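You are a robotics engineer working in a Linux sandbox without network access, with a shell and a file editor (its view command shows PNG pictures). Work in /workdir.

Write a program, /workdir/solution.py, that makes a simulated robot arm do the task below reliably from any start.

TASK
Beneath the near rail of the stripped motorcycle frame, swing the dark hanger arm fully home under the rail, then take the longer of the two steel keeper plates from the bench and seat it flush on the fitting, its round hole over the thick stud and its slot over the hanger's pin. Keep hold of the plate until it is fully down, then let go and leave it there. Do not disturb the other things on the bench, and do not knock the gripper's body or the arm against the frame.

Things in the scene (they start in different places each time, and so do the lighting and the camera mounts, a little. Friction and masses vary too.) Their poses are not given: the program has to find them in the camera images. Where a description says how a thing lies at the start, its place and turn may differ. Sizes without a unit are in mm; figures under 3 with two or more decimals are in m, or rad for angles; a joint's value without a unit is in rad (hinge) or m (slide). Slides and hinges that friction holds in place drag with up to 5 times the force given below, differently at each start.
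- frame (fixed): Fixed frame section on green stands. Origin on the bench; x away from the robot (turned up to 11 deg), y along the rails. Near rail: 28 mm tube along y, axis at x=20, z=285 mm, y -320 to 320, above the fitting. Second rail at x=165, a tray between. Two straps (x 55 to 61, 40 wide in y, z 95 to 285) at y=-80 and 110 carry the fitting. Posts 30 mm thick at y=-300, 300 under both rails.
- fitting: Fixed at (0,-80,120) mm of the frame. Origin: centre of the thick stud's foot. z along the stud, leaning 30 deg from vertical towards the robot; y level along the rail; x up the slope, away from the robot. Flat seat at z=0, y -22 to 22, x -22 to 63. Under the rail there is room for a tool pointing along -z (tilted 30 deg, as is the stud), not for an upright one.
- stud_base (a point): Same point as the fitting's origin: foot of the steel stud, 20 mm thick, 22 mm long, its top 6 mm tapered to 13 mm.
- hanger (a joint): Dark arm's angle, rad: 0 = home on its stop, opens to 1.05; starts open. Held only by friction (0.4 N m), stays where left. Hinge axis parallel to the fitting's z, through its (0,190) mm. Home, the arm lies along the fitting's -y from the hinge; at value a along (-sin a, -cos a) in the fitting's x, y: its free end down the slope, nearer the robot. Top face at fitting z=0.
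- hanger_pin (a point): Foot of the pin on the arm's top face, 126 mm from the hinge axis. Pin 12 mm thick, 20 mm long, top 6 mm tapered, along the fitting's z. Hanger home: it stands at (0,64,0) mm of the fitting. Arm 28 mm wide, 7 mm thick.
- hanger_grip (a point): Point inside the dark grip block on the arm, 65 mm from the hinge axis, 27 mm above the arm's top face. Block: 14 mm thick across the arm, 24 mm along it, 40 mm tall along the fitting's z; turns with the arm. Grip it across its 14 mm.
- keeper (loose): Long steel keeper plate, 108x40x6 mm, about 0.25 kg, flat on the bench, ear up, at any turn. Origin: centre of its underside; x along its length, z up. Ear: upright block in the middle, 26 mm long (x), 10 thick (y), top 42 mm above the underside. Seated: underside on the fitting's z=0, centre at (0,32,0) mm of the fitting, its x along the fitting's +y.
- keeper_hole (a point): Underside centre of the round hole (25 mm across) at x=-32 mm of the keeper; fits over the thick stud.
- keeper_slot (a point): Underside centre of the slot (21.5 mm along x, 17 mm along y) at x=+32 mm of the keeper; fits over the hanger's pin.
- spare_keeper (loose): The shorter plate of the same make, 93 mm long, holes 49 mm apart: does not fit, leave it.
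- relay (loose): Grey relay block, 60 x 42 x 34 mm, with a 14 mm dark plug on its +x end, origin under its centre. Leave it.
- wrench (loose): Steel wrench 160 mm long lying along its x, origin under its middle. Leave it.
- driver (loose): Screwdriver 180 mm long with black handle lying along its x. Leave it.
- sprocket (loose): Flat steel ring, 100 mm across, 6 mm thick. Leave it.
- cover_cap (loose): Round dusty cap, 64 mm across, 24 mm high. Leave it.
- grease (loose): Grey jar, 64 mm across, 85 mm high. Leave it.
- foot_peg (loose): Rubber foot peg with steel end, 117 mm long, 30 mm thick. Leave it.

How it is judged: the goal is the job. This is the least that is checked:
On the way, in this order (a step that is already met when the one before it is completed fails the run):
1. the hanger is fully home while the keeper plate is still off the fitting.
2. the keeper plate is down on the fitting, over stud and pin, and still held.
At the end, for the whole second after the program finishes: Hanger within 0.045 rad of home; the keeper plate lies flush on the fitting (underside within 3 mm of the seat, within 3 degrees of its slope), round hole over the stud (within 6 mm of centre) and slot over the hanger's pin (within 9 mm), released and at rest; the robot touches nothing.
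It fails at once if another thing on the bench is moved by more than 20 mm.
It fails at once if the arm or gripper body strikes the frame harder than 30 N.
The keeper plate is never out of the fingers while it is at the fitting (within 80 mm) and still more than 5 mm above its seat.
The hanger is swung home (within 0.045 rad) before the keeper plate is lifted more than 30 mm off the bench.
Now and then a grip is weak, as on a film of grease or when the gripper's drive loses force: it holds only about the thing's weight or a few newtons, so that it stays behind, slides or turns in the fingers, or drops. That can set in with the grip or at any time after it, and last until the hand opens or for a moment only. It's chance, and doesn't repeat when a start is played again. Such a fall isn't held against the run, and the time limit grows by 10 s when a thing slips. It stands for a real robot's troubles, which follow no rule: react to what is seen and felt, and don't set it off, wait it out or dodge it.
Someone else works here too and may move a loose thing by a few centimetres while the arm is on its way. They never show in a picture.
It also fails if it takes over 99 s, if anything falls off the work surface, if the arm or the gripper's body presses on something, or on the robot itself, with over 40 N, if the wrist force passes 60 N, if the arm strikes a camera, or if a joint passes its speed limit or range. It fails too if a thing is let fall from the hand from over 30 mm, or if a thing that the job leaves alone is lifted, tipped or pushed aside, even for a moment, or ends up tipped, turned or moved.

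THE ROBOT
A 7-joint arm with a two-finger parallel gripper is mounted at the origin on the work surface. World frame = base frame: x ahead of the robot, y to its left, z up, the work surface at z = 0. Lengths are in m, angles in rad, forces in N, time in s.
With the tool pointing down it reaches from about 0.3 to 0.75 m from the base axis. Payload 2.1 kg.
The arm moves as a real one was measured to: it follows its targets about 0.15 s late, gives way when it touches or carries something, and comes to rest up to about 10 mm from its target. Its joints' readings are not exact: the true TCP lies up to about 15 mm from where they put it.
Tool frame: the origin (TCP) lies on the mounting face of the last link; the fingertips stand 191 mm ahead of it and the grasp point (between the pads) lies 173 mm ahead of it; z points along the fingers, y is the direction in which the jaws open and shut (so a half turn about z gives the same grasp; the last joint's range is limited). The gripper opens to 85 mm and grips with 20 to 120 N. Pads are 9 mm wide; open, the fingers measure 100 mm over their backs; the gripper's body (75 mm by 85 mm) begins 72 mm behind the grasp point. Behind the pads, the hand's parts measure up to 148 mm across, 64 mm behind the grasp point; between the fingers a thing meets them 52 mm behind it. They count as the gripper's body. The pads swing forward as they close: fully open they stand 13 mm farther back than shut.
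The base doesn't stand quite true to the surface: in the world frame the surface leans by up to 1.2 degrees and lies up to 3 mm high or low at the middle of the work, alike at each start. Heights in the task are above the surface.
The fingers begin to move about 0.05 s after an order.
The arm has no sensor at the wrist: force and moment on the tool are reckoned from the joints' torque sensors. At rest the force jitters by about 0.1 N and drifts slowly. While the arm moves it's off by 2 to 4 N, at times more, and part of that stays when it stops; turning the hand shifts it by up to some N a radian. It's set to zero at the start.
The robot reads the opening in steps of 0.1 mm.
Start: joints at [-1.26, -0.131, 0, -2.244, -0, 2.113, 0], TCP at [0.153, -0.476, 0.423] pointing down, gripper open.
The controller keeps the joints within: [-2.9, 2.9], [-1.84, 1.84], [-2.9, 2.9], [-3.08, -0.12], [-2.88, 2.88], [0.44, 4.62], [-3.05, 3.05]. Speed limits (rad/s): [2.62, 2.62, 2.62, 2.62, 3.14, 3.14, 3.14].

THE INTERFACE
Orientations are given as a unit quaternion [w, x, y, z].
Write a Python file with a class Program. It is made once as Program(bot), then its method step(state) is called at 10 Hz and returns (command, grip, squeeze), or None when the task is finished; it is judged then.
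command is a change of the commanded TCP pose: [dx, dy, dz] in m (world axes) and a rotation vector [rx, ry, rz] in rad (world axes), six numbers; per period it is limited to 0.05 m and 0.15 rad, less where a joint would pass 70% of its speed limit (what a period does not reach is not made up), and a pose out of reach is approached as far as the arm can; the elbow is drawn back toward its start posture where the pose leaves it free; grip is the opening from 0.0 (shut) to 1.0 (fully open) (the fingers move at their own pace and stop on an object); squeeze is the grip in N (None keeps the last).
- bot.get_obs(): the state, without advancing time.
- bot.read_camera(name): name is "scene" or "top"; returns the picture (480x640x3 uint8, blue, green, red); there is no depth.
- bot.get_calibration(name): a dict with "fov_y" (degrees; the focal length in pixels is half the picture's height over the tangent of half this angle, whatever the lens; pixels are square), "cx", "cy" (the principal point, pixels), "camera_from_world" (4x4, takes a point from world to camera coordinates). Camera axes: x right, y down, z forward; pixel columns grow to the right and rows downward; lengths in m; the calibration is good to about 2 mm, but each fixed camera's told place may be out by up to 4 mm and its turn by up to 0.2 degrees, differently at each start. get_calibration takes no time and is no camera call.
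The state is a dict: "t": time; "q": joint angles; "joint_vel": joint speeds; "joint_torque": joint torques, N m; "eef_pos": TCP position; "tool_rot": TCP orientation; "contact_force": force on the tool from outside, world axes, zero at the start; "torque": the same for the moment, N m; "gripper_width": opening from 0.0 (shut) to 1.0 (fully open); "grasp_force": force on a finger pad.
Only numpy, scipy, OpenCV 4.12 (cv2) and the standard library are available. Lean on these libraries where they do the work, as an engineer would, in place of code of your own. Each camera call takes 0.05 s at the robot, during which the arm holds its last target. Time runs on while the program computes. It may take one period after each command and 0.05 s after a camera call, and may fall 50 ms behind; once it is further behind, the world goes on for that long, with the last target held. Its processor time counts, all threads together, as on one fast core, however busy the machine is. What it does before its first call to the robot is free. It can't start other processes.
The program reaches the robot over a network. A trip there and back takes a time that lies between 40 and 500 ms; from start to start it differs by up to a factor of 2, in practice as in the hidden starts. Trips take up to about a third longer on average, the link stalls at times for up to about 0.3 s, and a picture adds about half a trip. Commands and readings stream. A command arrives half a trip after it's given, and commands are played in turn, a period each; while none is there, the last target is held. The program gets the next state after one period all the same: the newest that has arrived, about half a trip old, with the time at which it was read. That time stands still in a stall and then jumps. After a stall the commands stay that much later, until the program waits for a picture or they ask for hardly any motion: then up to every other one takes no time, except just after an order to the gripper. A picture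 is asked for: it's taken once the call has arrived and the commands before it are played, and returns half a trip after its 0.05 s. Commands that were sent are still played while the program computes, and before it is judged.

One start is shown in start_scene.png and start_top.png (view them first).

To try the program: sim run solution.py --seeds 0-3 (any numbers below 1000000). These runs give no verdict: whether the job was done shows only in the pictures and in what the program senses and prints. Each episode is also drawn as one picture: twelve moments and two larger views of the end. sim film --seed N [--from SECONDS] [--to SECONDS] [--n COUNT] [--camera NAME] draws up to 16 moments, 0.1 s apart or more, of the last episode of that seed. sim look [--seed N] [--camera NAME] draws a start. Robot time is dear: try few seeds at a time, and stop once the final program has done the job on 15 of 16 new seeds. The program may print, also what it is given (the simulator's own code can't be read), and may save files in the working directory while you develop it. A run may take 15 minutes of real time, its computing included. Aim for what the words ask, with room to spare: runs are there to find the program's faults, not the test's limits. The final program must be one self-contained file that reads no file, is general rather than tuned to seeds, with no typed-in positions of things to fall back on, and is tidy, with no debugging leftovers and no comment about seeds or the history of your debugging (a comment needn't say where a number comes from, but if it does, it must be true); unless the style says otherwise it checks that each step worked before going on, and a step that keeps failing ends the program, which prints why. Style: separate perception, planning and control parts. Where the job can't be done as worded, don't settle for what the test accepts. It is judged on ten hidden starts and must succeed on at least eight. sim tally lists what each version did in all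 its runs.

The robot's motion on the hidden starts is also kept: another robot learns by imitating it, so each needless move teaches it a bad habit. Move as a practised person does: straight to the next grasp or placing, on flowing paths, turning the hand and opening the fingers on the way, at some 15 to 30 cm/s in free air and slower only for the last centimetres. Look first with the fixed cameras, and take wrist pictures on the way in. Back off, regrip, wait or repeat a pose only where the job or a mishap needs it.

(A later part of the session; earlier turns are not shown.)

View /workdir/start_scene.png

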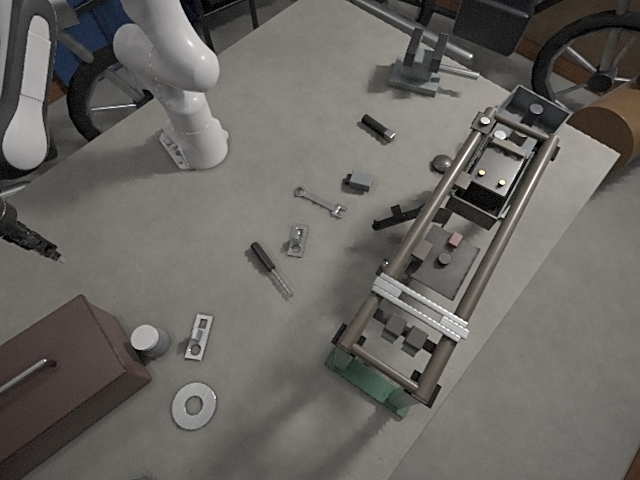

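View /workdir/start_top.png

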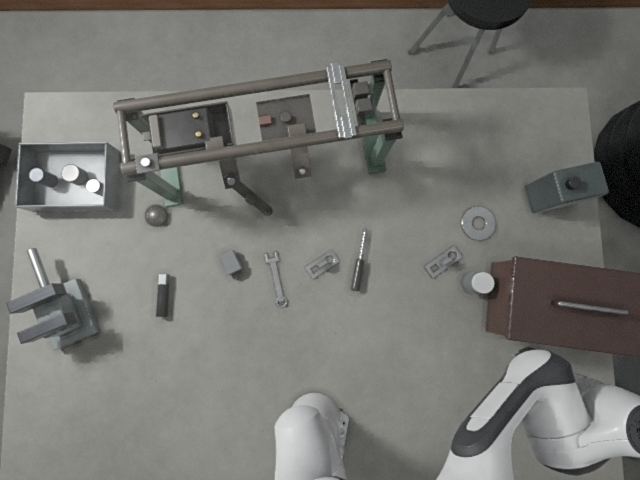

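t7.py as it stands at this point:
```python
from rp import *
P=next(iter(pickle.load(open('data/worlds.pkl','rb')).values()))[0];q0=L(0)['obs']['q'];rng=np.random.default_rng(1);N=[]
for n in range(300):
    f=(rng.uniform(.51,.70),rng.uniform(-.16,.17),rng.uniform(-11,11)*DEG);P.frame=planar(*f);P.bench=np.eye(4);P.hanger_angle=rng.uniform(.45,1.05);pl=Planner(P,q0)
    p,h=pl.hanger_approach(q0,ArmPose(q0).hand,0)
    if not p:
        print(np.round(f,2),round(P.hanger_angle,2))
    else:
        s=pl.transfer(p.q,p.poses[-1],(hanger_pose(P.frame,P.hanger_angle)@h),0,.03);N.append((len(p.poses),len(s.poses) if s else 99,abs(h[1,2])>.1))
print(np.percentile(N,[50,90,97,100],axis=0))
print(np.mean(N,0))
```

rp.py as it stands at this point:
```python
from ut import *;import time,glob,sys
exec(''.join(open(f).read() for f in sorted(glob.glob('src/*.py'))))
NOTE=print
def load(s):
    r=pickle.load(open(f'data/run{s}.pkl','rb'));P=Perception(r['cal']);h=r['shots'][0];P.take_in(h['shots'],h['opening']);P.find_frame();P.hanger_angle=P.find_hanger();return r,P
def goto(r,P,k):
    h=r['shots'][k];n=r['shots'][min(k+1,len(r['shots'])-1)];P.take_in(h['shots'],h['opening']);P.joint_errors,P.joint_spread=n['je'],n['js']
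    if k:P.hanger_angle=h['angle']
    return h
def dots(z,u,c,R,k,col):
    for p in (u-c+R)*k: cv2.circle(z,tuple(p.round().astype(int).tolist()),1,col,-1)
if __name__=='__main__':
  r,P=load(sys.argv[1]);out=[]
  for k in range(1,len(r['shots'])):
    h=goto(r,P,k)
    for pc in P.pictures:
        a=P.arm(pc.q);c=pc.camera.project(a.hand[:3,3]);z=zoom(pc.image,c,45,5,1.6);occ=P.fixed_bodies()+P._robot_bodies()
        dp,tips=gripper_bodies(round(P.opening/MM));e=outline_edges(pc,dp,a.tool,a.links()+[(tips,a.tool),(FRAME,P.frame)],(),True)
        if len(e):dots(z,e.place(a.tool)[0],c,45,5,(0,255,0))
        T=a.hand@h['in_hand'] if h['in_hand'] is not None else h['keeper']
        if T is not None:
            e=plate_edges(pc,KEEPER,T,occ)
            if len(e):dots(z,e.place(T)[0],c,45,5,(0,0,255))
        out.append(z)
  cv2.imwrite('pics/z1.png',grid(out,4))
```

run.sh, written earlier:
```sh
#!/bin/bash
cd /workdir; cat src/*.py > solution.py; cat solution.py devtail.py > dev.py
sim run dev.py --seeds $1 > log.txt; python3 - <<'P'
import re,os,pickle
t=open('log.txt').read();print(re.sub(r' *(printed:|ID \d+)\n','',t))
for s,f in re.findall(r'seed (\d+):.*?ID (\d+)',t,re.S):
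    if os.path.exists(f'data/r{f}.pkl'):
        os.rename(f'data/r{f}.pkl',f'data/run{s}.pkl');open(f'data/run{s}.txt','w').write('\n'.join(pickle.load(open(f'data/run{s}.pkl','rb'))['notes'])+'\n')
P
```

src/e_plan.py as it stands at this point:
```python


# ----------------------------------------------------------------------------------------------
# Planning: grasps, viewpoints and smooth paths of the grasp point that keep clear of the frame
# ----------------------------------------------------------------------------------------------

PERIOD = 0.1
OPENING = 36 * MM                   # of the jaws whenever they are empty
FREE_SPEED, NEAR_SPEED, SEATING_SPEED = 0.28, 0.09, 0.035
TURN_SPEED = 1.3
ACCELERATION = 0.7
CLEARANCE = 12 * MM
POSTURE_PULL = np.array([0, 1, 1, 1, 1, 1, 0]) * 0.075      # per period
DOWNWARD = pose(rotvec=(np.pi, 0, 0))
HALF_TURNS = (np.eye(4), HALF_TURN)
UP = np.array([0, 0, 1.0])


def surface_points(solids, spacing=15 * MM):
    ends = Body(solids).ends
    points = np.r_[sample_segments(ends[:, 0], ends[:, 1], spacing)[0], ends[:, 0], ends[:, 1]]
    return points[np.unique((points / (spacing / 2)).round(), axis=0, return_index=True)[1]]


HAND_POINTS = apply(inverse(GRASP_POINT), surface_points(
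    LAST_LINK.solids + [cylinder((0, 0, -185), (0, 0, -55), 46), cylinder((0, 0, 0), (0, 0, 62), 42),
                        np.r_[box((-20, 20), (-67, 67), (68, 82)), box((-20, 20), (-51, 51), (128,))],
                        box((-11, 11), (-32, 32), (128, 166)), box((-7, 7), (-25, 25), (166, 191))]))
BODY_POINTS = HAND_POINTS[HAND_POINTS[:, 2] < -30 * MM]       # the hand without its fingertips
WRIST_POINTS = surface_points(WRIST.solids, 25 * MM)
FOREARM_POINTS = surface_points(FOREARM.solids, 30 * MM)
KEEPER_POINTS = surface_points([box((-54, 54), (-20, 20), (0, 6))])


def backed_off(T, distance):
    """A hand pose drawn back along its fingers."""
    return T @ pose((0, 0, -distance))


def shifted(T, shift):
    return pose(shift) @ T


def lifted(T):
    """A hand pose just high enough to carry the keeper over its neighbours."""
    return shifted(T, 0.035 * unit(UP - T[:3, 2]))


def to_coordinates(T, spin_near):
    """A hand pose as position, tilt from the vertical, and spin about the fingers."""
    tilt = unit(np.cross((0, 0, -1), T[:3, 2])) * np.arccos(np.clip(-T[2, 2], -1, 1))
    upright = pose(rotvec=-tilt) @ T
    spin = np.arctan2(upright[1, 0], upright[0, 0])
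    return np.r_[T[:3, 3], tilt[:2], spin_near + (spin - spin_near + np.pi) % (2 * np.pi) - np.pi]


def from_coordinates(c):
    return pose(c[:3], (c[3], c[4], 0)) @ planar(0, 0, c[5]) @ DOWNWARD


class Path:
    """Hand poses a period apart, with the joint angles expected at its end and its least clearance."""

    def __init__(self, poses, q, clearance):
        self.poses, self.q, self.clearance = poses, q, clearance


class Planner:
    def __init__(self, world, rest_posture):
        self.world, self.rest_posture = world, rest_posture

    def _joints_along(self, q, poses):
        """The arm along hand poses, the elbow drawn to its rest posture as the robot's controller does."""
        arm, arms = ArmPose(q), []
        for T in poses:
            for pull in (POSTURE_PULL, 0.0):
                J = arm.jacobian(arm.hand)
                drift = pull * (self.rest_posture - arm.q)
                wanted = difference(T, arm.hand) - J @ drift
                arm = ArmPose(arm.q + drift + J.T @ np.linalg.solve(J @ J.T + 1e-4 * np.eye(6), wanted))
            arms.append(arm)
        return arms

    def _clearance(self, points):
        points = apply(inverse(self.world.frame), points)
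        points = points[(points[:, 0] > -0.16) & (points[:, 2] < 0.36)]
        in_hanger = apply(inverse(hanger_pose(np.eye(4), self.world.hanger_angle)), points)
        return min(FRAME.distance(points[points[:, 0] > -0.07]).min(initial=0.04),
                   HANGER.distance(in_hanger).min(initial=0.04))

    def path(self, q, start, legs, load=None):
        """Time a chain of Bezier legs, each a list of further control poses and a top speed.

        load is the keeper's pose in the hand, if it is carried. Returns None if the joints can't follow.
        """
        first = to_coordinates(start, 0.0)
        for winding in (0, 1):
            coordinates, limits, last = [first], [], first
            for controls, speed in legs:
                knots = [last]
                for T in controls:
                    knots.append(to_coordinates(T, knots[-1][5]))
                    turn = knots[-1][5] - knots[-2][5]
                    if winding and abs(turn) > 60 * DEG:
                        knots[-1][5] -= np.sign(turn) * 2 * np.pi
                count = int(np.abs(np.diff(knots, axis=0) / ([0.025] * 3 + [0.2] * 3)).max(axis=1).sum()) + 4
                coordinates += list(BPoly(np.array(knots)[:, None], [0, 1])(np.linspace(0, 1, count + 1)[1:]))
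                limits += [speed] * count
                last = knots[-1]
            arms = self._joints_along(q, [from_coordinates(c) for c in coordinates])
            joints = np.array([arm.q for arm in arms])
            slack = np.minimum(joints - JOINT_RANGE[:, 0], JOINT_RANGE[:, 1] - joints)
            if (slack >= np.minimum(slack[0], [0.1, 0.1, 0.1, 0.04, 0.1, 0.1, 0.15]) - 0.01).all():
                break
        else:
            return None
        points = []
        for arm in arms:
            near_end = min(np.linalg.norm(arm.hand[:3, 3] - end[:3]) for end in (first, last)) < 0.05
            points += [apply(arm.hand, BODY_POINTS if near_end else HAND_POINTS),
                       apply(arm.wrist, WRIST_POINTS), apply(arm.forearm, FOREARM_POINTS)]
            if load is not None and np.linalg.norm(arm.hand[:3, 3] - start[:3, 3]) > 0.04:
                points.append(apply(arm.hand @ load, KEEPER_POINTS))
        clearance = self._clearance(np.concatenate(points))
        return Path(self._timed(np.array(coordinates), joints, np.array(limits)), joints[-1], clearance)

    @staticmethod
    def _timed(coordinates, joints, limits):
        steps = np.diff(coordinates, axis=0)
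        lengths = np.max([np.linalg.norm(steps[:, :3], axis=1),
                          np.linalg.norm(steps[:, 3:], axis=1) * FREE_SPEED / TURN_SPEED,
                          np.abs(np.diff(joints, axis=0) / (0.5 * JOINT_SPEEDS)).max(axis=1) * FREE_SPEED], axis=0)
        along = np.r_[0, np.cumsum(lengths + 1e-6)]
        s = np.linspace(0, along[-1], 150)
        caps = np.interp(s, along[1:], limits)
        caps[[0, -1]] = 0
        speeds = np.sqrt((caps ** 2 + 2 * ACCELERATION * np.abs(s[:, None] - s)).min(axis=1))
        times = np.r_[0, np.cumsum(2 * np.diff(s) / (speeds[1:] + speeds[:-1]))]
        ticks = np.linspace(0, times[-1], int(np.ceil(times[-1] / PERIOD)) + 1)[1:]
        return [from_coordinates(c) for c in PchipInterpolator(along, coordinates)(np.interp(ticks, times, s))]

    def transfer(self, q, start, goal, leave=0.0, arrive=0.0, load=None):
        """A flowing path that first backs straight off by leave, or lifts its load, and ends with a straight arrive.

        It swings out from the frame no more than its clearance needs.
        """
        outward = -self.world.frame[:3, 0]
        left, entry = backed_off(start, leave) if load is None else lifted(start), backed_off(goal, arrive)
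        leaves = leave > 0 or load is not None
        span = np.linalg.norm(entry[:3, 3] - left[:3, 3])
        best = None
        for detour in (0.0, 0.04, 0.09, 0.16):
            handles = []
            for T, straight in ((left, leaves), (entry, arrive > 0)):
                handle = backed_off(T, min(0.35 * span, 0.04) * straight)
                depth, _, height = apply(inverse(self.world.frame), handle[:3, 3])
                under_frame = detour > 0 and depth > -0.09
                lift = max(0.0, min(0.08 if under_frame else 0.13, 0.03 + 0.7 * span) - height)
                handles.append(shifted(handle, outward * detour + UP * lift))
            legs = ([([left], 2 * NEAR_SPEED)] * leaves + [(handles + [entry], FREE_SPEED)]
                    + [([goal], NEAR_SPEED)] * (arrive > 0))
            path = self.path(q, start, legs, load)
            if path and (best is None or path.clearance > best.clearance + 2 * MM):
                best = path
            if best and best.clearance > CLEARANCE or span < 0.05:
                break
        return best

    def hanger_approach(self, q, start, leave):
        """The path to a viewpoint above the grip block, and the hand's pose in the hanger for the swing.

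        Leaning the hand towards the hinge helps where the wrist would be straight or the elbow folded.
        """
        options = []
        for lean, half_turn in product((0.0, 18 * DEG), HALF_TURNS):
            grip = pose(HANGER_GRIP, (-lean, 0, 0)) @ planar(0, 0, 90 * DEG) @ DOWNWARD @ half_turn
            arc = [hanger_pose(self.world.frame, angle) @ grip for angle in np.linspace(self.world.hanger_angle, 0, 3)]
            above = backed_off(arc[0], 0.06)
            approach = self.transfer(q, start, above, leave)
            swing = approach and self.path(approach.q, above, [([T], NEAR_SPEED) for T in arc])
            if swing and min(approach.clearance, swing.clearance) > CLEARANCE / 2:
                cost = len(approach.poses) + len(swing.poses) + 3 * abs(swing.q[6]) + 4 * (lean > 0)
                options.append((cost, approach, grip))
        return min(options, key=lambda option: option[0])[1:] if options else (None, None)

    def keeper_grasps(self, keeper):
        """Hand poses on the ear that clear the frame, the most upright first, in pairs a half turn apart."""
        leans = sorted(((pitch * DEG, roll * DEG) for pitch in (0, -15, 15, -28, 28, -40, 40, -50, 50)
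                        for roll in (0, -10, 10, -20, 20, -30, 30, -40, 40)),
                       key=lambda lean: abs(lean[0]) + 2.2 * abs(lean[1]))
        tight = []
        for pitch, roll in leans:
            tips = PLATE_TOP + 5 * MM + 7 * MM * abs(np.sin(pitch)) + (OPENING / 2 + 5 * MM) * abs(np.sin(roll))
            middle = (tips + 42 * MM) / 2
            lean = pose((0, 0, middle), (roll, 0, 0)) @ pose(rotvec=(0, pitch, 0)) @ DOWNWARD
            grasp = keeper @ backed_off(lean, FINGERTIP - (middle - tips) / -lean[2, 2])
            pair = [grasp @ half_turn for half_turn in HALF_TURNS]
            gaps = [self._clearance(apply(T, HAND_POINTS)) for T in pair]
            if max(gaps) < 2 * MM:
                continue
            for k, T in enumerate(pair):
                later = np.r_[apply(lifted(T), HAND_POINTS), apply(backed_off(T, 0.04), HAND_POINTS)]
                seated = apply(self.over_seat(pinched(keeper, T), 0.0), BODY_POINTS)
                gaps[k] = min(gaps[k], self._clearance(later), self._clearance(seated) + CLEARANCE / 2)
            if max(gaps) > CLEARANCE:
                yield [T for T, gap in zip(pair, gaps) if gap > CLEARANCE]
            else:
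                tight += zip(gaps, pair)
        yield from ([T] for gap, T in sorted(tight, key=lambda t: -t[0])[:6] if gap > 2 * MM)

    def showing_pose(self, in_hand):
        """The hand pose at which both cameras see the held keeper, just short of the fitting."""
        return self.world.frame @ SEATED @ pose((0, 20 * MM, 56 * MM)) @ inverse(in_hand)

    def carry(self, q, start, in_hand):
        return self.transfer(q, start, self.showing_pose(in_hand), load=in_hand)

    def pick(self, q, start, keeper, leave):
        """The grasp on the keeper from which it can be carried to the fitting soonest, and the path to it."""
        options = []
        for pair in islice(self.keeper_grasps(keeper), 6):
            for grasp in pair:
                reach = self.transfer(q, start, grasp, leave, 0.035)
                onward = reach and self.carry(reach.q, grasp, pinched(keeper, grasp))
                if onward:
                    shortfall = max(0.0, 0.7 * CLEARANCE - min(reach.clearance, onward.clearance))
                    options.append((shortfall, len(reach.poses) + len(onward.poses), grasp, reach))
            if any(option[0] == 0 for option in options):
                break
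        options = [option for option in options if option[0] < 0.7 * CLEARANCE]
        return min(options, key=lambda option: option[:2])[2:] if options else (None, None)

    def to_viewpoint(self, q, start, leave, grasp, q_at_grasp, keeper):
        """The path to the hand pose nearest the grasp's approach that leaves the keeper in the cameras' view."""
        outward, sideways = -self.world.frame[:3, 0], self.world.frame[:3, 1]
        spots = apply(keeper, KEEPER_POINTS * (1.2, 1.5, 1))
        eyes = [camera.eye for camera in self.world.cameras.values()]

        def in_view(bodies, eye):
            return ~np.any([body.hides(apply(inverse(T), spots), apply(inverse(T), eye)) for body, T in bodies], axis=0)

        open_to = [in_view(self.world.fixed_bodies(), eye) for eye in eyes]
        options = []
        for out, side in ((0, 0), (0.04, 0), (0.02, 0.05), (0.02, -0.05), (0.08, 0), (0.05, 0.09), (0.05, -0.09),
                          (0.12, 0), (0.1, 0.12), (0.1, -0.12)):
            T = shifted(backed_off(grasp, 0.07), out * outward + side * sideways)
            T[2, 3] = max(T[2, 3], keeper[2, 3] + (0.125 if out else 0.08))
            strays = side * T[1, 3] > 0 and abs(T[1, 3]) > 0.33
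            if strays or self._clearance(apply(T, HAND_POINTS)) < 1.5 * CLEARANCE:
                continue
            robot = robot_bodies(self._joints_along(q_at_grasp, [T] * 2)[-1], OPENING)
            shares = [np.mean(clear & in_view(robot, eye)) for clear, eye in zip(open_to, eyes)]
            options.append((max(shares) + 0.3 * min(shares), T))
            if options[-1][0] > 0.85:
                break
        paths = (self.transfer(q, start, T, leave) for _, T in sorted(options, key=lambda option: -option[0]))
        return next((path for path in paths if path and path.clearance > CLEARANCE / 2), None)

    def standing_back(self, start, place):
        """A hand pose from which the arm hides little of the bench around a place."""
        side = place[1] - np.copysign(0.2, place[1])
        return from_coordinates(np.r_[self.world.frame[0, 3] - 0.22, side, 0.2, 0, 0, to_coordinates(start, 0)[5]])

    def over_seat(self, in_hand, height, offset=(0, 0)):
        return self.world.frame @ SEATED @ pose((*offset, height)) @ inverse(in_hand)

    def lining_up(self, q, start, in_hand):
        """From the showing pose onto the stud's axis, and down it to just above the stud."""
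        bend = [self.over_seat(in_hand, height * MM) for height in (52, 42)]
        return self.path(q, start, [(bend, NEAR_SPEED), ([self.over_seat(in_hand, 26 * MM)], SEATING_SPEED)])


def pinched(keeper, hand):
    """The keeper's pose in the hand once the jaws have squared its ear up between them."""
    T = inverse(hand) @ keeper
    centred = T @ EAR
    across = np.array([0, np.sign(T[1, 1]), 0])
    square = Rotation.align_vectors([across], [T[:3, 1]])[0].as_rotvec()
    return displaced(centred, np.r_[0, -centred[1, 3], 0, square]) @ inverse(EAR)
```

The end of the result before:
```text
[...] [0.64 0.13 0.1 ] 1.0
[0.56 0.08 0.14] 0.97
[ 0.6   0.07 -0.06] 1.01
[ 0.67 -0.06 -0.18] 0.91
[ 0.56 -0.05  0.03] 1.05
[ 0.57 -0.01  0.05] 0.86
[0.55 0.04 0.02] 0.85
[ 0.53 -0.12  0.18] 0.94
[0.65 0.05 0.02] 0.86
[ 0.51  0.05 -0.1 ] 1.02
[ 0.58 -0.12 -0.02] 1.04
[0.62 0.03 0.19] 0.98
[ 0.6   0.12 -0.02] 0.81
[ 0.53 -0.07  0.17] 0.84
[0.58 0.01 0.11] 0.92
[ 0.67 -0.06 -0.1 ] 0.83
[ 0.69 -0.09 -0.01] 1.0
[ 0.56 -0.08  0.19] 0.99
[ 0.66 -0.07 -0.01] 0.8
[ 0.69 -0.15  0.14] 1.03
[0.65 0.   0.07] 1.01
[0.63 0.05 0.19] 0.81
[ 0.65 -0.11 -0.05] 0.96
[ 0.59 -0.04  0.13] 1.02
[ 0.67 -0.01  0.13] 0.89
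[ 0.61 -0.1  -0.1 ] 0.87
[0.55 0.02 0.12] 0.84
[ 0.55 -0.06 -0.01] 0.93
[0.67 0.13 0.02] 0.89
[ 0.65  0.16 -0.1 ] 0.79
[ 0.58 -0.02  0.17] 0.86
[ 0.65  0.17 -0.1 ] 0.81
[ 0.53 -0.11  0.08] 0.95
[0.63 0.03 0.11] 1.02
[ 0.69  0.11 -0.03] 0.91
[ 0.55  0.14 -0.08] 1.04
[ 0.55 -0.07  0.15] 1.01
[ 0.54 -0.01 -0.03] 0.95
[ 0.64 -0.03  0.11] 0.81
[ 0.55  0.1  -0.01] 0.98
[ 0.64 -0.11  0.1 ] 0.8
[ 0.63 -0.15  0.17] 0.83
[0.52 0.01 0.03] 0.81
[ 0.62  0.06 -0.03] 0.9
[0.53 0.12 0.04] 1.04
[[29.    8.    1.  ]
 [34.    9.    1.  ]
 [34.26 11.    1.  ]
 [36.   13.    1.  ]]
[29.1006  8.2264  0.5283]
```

```bash
cd /workdir; sed -i 's/if swing and min(approach.clearance, swing.clearance) > CLEARANCE \/ 2:/if swing and approach.clearance > CLEARANCE \/ 2:/' src/e_plan.py; OMP_NUM_THREADS=1 python3 t7.py; cat > show.sh <<'E'
for s in "$@"; do echo == $s; python3 - $s <<'P'
import sys
L=open(f'/workdir/data/run{sys.argv[1]}.txt').read().split('\n');k=lambda i:(L[i].split()+['',''])[1] if i<len(L) else ''
for i,l in enumerate(L):
    if k(i) in('swing','seat','funnel') and k(i+1)==k(i) or k(i)=='cpu' and float(l.split()[2])<.6 or k(i)=='end' and ' -1 ' in l: continue
    print(l[:150])
P
done
E
chmod +x show.sh; ./run.sh 7,108,9,8; ./show.sh 7 108 9 8
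```

```text
[[29.    8.    1.  ]
 [34.    9.    1.  ]
 [35.   10.03  1.  ]
 [37.   13.    1.  ]]
[28.86    8.1333  0.59  ]
seed 7: stopped at 20.12 s: the force at the wrist passed 60 N (20.12 s, 1.52 s of it while the program computed)
  peaks (forces smoothed over 0.04 s; joint_speed as a share of its limit): {'wrist_N': 65.05, 'joint_speed': 0.65}
seed 108: ran (22.2 s, 2.24 s of it while the program computed)
  peaks (forces smoothed over 0.04 s; joint_speed as a share of its limit): {'wrist_N': 37.47, 'joint_speed': 0.67}; upsets: ['keeper was moved 27 mm at 3.4 s']
    Trying again: no path within the joints' ranges was found.
    Trying again: no path within the joints' ranges was found.
    Trying again: no path within the joints' ranges was found.
    Stopped: seat_keeper failed 4 times, last because no path within the joints' ranges was found.
seed 9: ran (23.78 s, 1.73 s of it while the program computed)
  peaks (forces smoothed over 0.04 s; joint_speed as a share of its limit): {'wrist_N': 36.46, 'joint_speed': 0.48}; upsets: ['keeper was moved 22 mm at 11.3 s']
    Done: the hanger is home and the keeper is seated.
seed 8: ran (25.75 s, 1.87 s of it while the program computed)
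  peaks (forces smoothed over 0.04 s; joint_speed as a share of its limit): {'wrist_N': 29.5, 'joint_speed': 0.4}; upsets: ['keeper was moved 16 mm at 11.6 s']
    Done: the hanger is home and the keeper is seated.
seed 7 drawn, picture: /workdir/pics/film_36_7.png
seed 8 drawn, picture: /workdir/pics/film_36_8.png
seed 9 drawn, picture: /workdir/pics/film_36_9.png
seed 108 drawn, picture: /workdir/pics/film_36_108.png
4 run

== 7
0.27 start [ 0.521 -0.085 -0.002] 0.635 [ 0.492  0.092 -0.001] 0.550
0.27 path 23 0.040 [-0.307 -0.405  0.349 -2.89   1.047  2.933  1.137]
0.27 cpu 0.661
3.88 hand True [-5.397  3.713 -1.925] [ 0.541 -0.825  0.025 -0.818  0.377 -0.475 -0.013] [  3.7     0.151   5.357   2.955 -15.053  -4.871]
3.88 path 10 0.026 [-0.128 -0.094  0.228 -2.708  1.536  3.102  0.653]
5.19 end 2 [-0.13   0.008 -2.084] [-0.222 -0.108  0.317 -2.717  1.514  3.082  0.679]
5.60 shut 3 11.928 69.479 [ 0.721 -1.175  0.268]
7.48 swing -0.026 0.065 0.027 -0.026 24.981 21.631 [-2.247 21.691 -5.709] [ 0.615 -0.018 -1.47 ] 0.012 70.210
7.90 grasp [ 0.469  0.302 -0.83   0.   ]
7.90 path 21 0.003 [-1.2   -0.558  1.745 -2.594 -0.099  2.758  2.237]
11.03 hand True [0.193 3.979 1.742] [ 1.213 -0.571 -0.426 -0.913  0.443 -0.2   -0.02 ] [ 1.18   1.695 -1.797  1.404  7.063  2.751]
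11.03 hanger 0.007 keeper [-0.414  0.202  0.001] 0.897
11.03 MISHAP no grasp on the keeper clears the frame
11.03 MISHAP no grasp on the keeper clears the frame
11.03 MISHAP no grasp on the keeper clears the frame
11.03 MISHAP no grasp on the keeper clears the frame
11.03 cpu 6.677

== 108
0.39 start [ 0.572 -0.011 -0.002] 0.569 None 0.000
0.39 path 28 0.038 [-0.474 -0.141  0.689 -2.516 -0.513  2.608 -0.236]
0.39 cpu 0.655
4.70 hand True [-6.126  0.12  -1.47 ] [ 0.323 -0.684  0.178 -0.627  0.22  -0.587  0.014] [ -3.403  -4.024   2.464 -24.366  14.024  -4.941]
4.70 path 8 0.024 [-0.34   0.065  0.485 -2.462 -0.842  2.664 -0.005]
5.92 end 3 [-3.347 -1.681 -1.088] [-0.395  0.063  0.546 -2.459 -0.813  2.637 -0.027]
6.30 shut 3 12.039 70.355 [ 0.628  2.833 -0.242]
8.12 swing -0.024 0.064 0.028 -0.024 34.386 30.276 [ -3.697 -30.241  -3.697] [-0.284  0.152 -1.771] 0.012 71.868
8.62 path 17 0.015 [-0.067 -0.436 -0.381 -2.649 -0.2    2.231 -1.745]
11.12 hand True [ 0.809 -1.303  1.994] [ 0.172 -0.749  0.266 -0.405  0.226 -0.719 -0.02 ] [  0.924  -5.957  -1.495  -9.958  20.534 -15.112]
11.12 seated 0.150 [-3.018  0.824  0.693  0.184 -0.426  0.582]
11.12 grasp [ 0.643 -0.    -0.766  0.   ]
11.12 path 16 0.040 [-0.527 -0.213  0.663 -2.77  -1.475  2.791 -0.953]
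11.12 cpu 0.715
14.28 hand True [-3.237  1.694 -3.175] [ 0.057 -0.634  0.442 -0.699  0.267 -0.389 -0.051] [ -0.655  -1.913   3.984 -25.569 -14.155  -2.256]
14.28 hanger -0.004 keeper [ 0.111  0.012 -0.   ] 1.000
14.28 path 11 0.023 [-0.269  0.309  0.318 -2.458 -1.933  2.609 -0.65 ]
16.12 end 3 [ 0.515 -1.905 -0.051] [-0.31   0.311  0.355 -2.461 -1.918  2.604 -0.674]
16.62 shut 4 7.803 70.964 [0.1  1.24 2.34]
16.62 path 34 0.023 [ 1.845 -0.683 -2.286 -1.918 -2.632  3.93  -2.651]
20.68 hand True [ 1.281 -2.406 -0.29 ] [-0.088 -0.544  0.412 -0.545  0.388 -0.511 -0.204] [0. 0. 0. 0. 0. 0.]
20.68 held 0.587
20.68 held 0.587 0.389 1.000 [ 3.958  0.103  0.205  0.212 -1.608  0.886]
20.68 MISHAP no path within the joints' ranges was found
20.68 MISHAP no path within the joints' ranges was found
20.68 MISHAP no path within the joints' ranges was found
20.68 MISHAP no path within the joints' ranges was found

== 9
0.39 start [0.613 0.104 0.001] 0.758 [ 0.512 -0.225  0.002] 0.968
0.39 path 33 0.040 [-0.183  0.174  0.643 -2.154 -0.645  2.313  0.257]
0.39 cpu 0.695
5.19 hand False [0. 0. 0.] [0. 0. 0. 0. 0. 0. 0.] [ -1.176  -3.828   4.856 -18.562  -1.672  10.44 ]
5.19 path 8 0.024 [ 0.09   0.268  0.31  -2.155 -0.695  2.438  0.288]
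6.40 end 3 [-3.876 -0.175 -0.446] [ 0.006  0.27   0.397 -2.158 -0.716  2.417  0.294]
6.79 shut 3 11.705 71.010 [ 0.645  4.434 -0.685]
8.69 swing 0.002 0.064 0.028 0.000 35.570 34.879 [  0.826 -34.861  -2.011] [-0.808 -0.366 -0.117] 0.012 73.373
9.20 grasp [ 0.259 -0.    -0.966  0.   ]
9.20 path 30 0.013 [-0.312  0.329 -0.333 -1.985  0.378  2.117  0.773]
12.97 hand True [ 3.385 10.564 -1.563] [ 0.18  -0.037  0.55  -0.305  0.929 -0.193 -0.099] [ 0.807 -0.275  1.942 -0.737  0.189 -9.754]
12.97 hanger 0.005 keeper [-18.684 -11.877   0.105] 1.000
12.97 path 10 0.016 [-0.272  0.374 -0.167 -2.23   0.108  2.594  1.11 ]
14.86 end 6 [-2.676  1.992 -0.483] [-0.262  0.367 -0.175 -2.24   0.127  2.598  1.097]
15.36 shut 4 6.800 71.541 [-1.749 -0.884 -1.843]
15.36 path 19 0.016 [-0.199 -0.101  0.287 -2.599 -0.525  2.994  2.288]
18.05 hand True [-2.243 -2.793 -1.101] [ 0.014 -0.272  0.499 -0.631  0.802 -0.325  0.055] [-0.507  4.123  2.083 12.859 -9.883  6.43 ]
18.05 held 0.380
18.05 held 0.380 0.040 1.000 [-1.706 -0.776 -3.102 -0.812 -1.052  0.208]
18.05 path 9 0.022 [-0.144  0.019  0.218 -2.48  -0.654  2.957  2.392]
19.48 funnel [-1.747  1.489 33.987]
20.68 seat [-3.043  2.177  3.004] -12.924 16.209 0 6.800 73.353
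21.07 path 8 0.020 [ 0.032 -0.184  0.09  -2.615 -0.525  2.886  2.307]
22.42 seated 0.346 [-1.161  0.526  1.01   0.073  0.28  -0.544]

== 8
0.28 start [ 0.551  0.103 -0.001] 0.890 [ 0.492 -0.047 -0.003] 0.625
0.28 path 31 0.040 [-0.22  -0.158  0.661 -2.526 -0.325  2.573 -0.024]
0.28 cpu 0.699
4.82 hand True [-3.424  0.386 -2.867] [ 0.08   0.099  0.228 -0.183 -0.253 -0.312  0.108] [-1.106  0.001  1.544 -4.941 -0.749  3.147]
4.82 path 8 0.024 [-0.185  0.043  0.561 -2.496 -0.641  2.665  0.199]
5.92 end 2 [-2.268 -1.461 -1.426] [-0.268  0.037  0.646 -2.5   -0.617  2.658  0.18 ]
6.32 shut 3 11.928 70.065 [ 1.759 -0.415  0.179]
8.12 swing 0.005 0.064 0.027 0.000 27.417 19.879 [  1.562 -19.881  -5.572] [-0.639  0.054 -0.208] 0.012 70.993
8.52 grasp [-0. -0. -1.  0.]
8.52 path 38 0.015 [-0.019 -0.111  0.103 -2.595  0.031  2.485  2.543]
13.11 hand True [1.278 0.973 1.811] [ 0.044 -0.033  0.256 -0.045  0.294 -0.403 -0.155] [ -0.168  -1.99    0.104  -3.111   5.127 -12.776]
13.11 hanger 0.002 keeper [ 9.155 13.206  0.097] 1.000
13.11 path 12 0.018 [-0.071  0.287  0.002 -2.389  0.016  2.675  2.404]
15.00 end 3 [2.123 1.976 0.432] [-0.07   0.285 -0.001 -2.391  0.035  2.668  2.391]
15.39 shut 3 7.580 70.685 [ 0.038  0.159 -0.603]
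15.39 path 39 0.018 [ 0.321 -0.242 -0.308 -2.797 -0.368  3.084 -1.304]
19.92 hand True [-0.388  0.166 -0.144] [-0.075 -0.059  0.368 -0.124  0.213 -0.332 -0.253] [-2.017  1.248  1.689 10.188 -3.534 -4.28 ]
19.92 held 0.443
19.92 held 0.443 0.445 1.000 [-0.463  0.338  1.415  0.213 -1.689 -1.841]
19.92 path 9 0.021 [ 0.209 -0.09  -0.186 -2.697 -0.442  3.136 -1.232]
21.32 funnel [ 1.023  0.398 42.782]
22.62 seat [ 0.427 -1.945  2.092] -14.021 7.856 0 7.580 71.831
23.12 path 8 0.018 [ 0.173 -0.321 -0.131 -2.828 -0.369  3.04  -1.287]
24.42 seated 0.520 [ 0.759  1.535  0.995  0.411 -0.113 -0.526]
```

```bash
cd /workdir; sim film --seed 7 --from 13 --to 20.1 --n 16 --camera top; python3 - <<'E'
from rp import *
for s,tm in((108,3.4),(9,11.3),(8,11.6)):
    r=pickle.load(open(f'data/run{s}.pkl','rb'));k=[h['keeper'] for h in r['shots'] if h['keeper'] is not None][0]
    print(s,[(round(x[0]['t'],1),(x[2][:3,3]-k[:3,3]).round(2).tolist(),round(float(np.linalg.norm(x[2][:3,3]-k[:3,3])),3)) for x in r['steps'] if abs(x[0]['t']-tm)<.25],min(np.linalg.norm(x[2][:3,3]-k[:3,3]) for x in r['steps'] if x[0]['t']<tm-.2))
r=pickle.load(open(f'data/run108.pkl','rb'))
for x in r['steps']:
    if 16.5<x[0]['t']: print(round(x[0]['t'],1),x[0]['q'].round(2),(difference(x[1],x[2])*1e3).round())
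E
```

View /workdir/pics/film_36_7.png

View /workdir/pics/film_36_108.png

```text
picture: /workdir/pics/part_0_7.png
108 [(3.2, [-0.15, -0.12, 0.21], 0.28), (3.3, [-0.13, -0.09, 0.21], 0.263), (3.4, [-0.12, -0.07, 0.2], 0.247), (3.5, [-0.11, -0.06, 0.2], 0.238), (3.6, [-0.09, -0.03, 0.2], 0.221)] 0.29775391592965306
9 [(11.1, [0.02, 0.16, 0.16], 0.23), (11.2, [0.01, 0.14, 0.16], 0.215), (11.3, [0.01, 0.12, 0.16], 0.202), (11.4, [0.0, 0.1, 0.16], 0.189), (11.5, [-0.0, 0.08, 0.16], 0.176)] 0.22956029152718832
8 [(11.4, [-0.03, 0.13, 0.16], 0.208), (11.5, [-0.04, 0.13, 0.16], 0.207), (11.6, [-0.04, 0.13, 0.15], 0.203), (11.7, [-0.04, 0.12, 0.15], 0.198), (11.8, [-0.04, 0.12, 0.15], 0.194)] 0.20836373505414174
16.5 [-0.27  0.33  0.31 -2.44 -1.94  2.61 -0.65] [-1. -0.  2.  2.  0.  0.]
16.6 [-0.26  0.33  0.3  -2.44 -1.94  2.61 -0.64] [-3.  1.  6.  3.  2.  0.]
16.7 [-0.24  0.33  0.29 -2.44 -1.94  2.61 -0.64] [-6.  3. 14.  5.  3.  1.]
16.8 [-0.24  0.33  0.28 -2.44 -1.94  2.61 -0.64] [-10.   6.  30.   6.   4.   1.]
16.9 [-0.23  0.33  0.28 -2.44 -1.94  2.61 -0.64] [-25.   9.  37.   8.   8.   5.]
17.0 [-0.22  0.32  0.27 -2.44 -1.94  2.61 -0.64] [-52.  11.  40.   9.  27.  35.]
17.1 [-0.21  0.3   0.26 -2.45 -1.92  2.62 -0.66] [-76.  10.  42.   0.  60. 111.]
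17.2 [-0.21  0.27  0.26 -2.46 -1.89  2.64 -0.68] [-94.   7.  41. -11.  99. 214.]
17.3 [-0.2   0.2   0.26 -2.51 -1.87  2.67 -0.7 ] [-94.  -0.  35. -25. 132. 310.]
17.4 [-0.19  0.13  0.25 -2.58 -1.87  2.7  -0.71] [-79.  -5.  36. -34. 140. 393.]
17.5 [-0.19  0.05  0.23 -2.66 -1.88  2.76 -0.77] [-59.  -7.  38. -31. 123. 442.]
17.6 [-0.19 -0.03  0.18 -2.73 -1.91  2.84 -0.87] [-42.  -6.  34. -29. 101. 462.]
17.7 [-0.2  -0.1   0.14 -2.76 -1.95  2.92 -0.96] [-32.  -6.  28. -29.  85. 465.]
17.8 [-0.22 -0.15  0.1  -2.79 -2.01  3.01 -1.06] [-24.  -5.  20. -26.  66. 423.]
17.9 [-0.23 -0.18  0.06 -2.79 -2.06  3.07 -1.12] [-19.  -4.  16. -23.  53. 397.]
18.0 [-0.22 -0.2  -0.02 -2.79 -2.18  3.16 -1.18] [ -9.  -1.  11. -15.  30. 315.]
18.1 [-0.17 -0.21 -0.1  -2.78 -2.26  3.21 -1.21] [ -5.   1.  10. -10.  18. 296.]
18.2 [-0.06 -0.21 -0.25 -2.76 -2.32  3.25 -1.27] [ -5.   2.   7.  -8.  10. 275.]
18.3 [ 0.04 -0.21 -0.37 -2.75 -2.34  3.26 -1.33] [ -5.  -0.   8. -10.   3. 295.]
18.4 [ 0.13 -0.21 -0.48 -2.74 -2.34  3.28 -1.41] [ -4.  -3.  11. -10. -11. 320.]
18.5 [ 0.19 -0.21 -0.57 -2.74 -2.34  3.3  -1.49] [ -1.  -5.  13.  -6. -29. 346.]
18.6 [ 0.25 -0.21 -0.66 -2.73 -2.33  3.34 -1.61] [  2.  -5.  15.   0. -47. 353.]
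18.7 [ 0.29 -0.21 -0.75 -2.73 -2.29  3.38 -1.77] [  5.  -7.  14.   4. -61. 348.]
18.8 [ 0.31 -0.21 -0.82 -2.72 -2.23  3.44 -1.95] [  8.  -9.  11.   2. -68. 334.]
18.9 [ 0.31 -0.2  -0.86 -2.72 -2.18  3.49 -2.11] [ 10.  -9.   8.  -0. -69. 320.]
19.0 [ 0.31 -0.17 -0.89 -2.71 -2.13  3.55 -2.26] [ 11. -10.   5.   0. -68. 297.]
19.1 [ 0.29 -0.14 -0.9  -2.7  -2.09  3.61 -2.38] [ 14. -11.   5.   2. -86. 319.]
19.2 [ 0.27 -0.09 -0.9  -2.68 -2.05  3.68 -2.5 ] [  19.  -12.    6.    4. -114.  351.]
19.3 [ 0.23 -0.04 -0.9  -2.65 -2.02  3.75 -2.6 ] [  27.  -12.    9.    9. -150.  384.]
19.4 [ 0.2   0.02 -0.87 -2.62 -2.    3.82 -2.69] [  38.  -13.   13.   17. -193.  415.]
19.5 [ 0.16  0.08 -0.84 -2.58 -1.98  3.9  -2.78] [  54.  -15.   14.   24. -224.  425.]
19.6 [ 0.1   0.14 -0.8  -2.52 -1.97  3.98 -2.89] [  68.  -13.   11.   33. -221.  390.]
19.7 [-0.    0.2  -0.7  -2.46 -1.96  4.04 -2.97] [  75.  -10.   12.   44. -198.  324.]
19.8 [-0.15  0.25 -0.56 -2.41 -1.97  4.06 -3.01] [  76.  -10.   19.   48. -186.  273.]
19.9 [-0.29  0.28 -0.4  -2.36 -1.99  4.06 -3.03] [  74.  -13.   24.   46. -177.  225.]
20.0 [-0.41  0.32 -0.26 -2.31 -2.01  4.06 -3.03] [  60.  -12.   23.   43. -151.  188.]
20.1 [-0.5   0.36 -0.15 -2.22 -2.02  4.07 -3.03] [  36.   -8.   17.   40. -106.  153.]
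20.2 [-0.51  0.39 -0.13 -2.17 -2.03  4.08 -3.03] [0. 0. 0. 0. 0. 0.]
```

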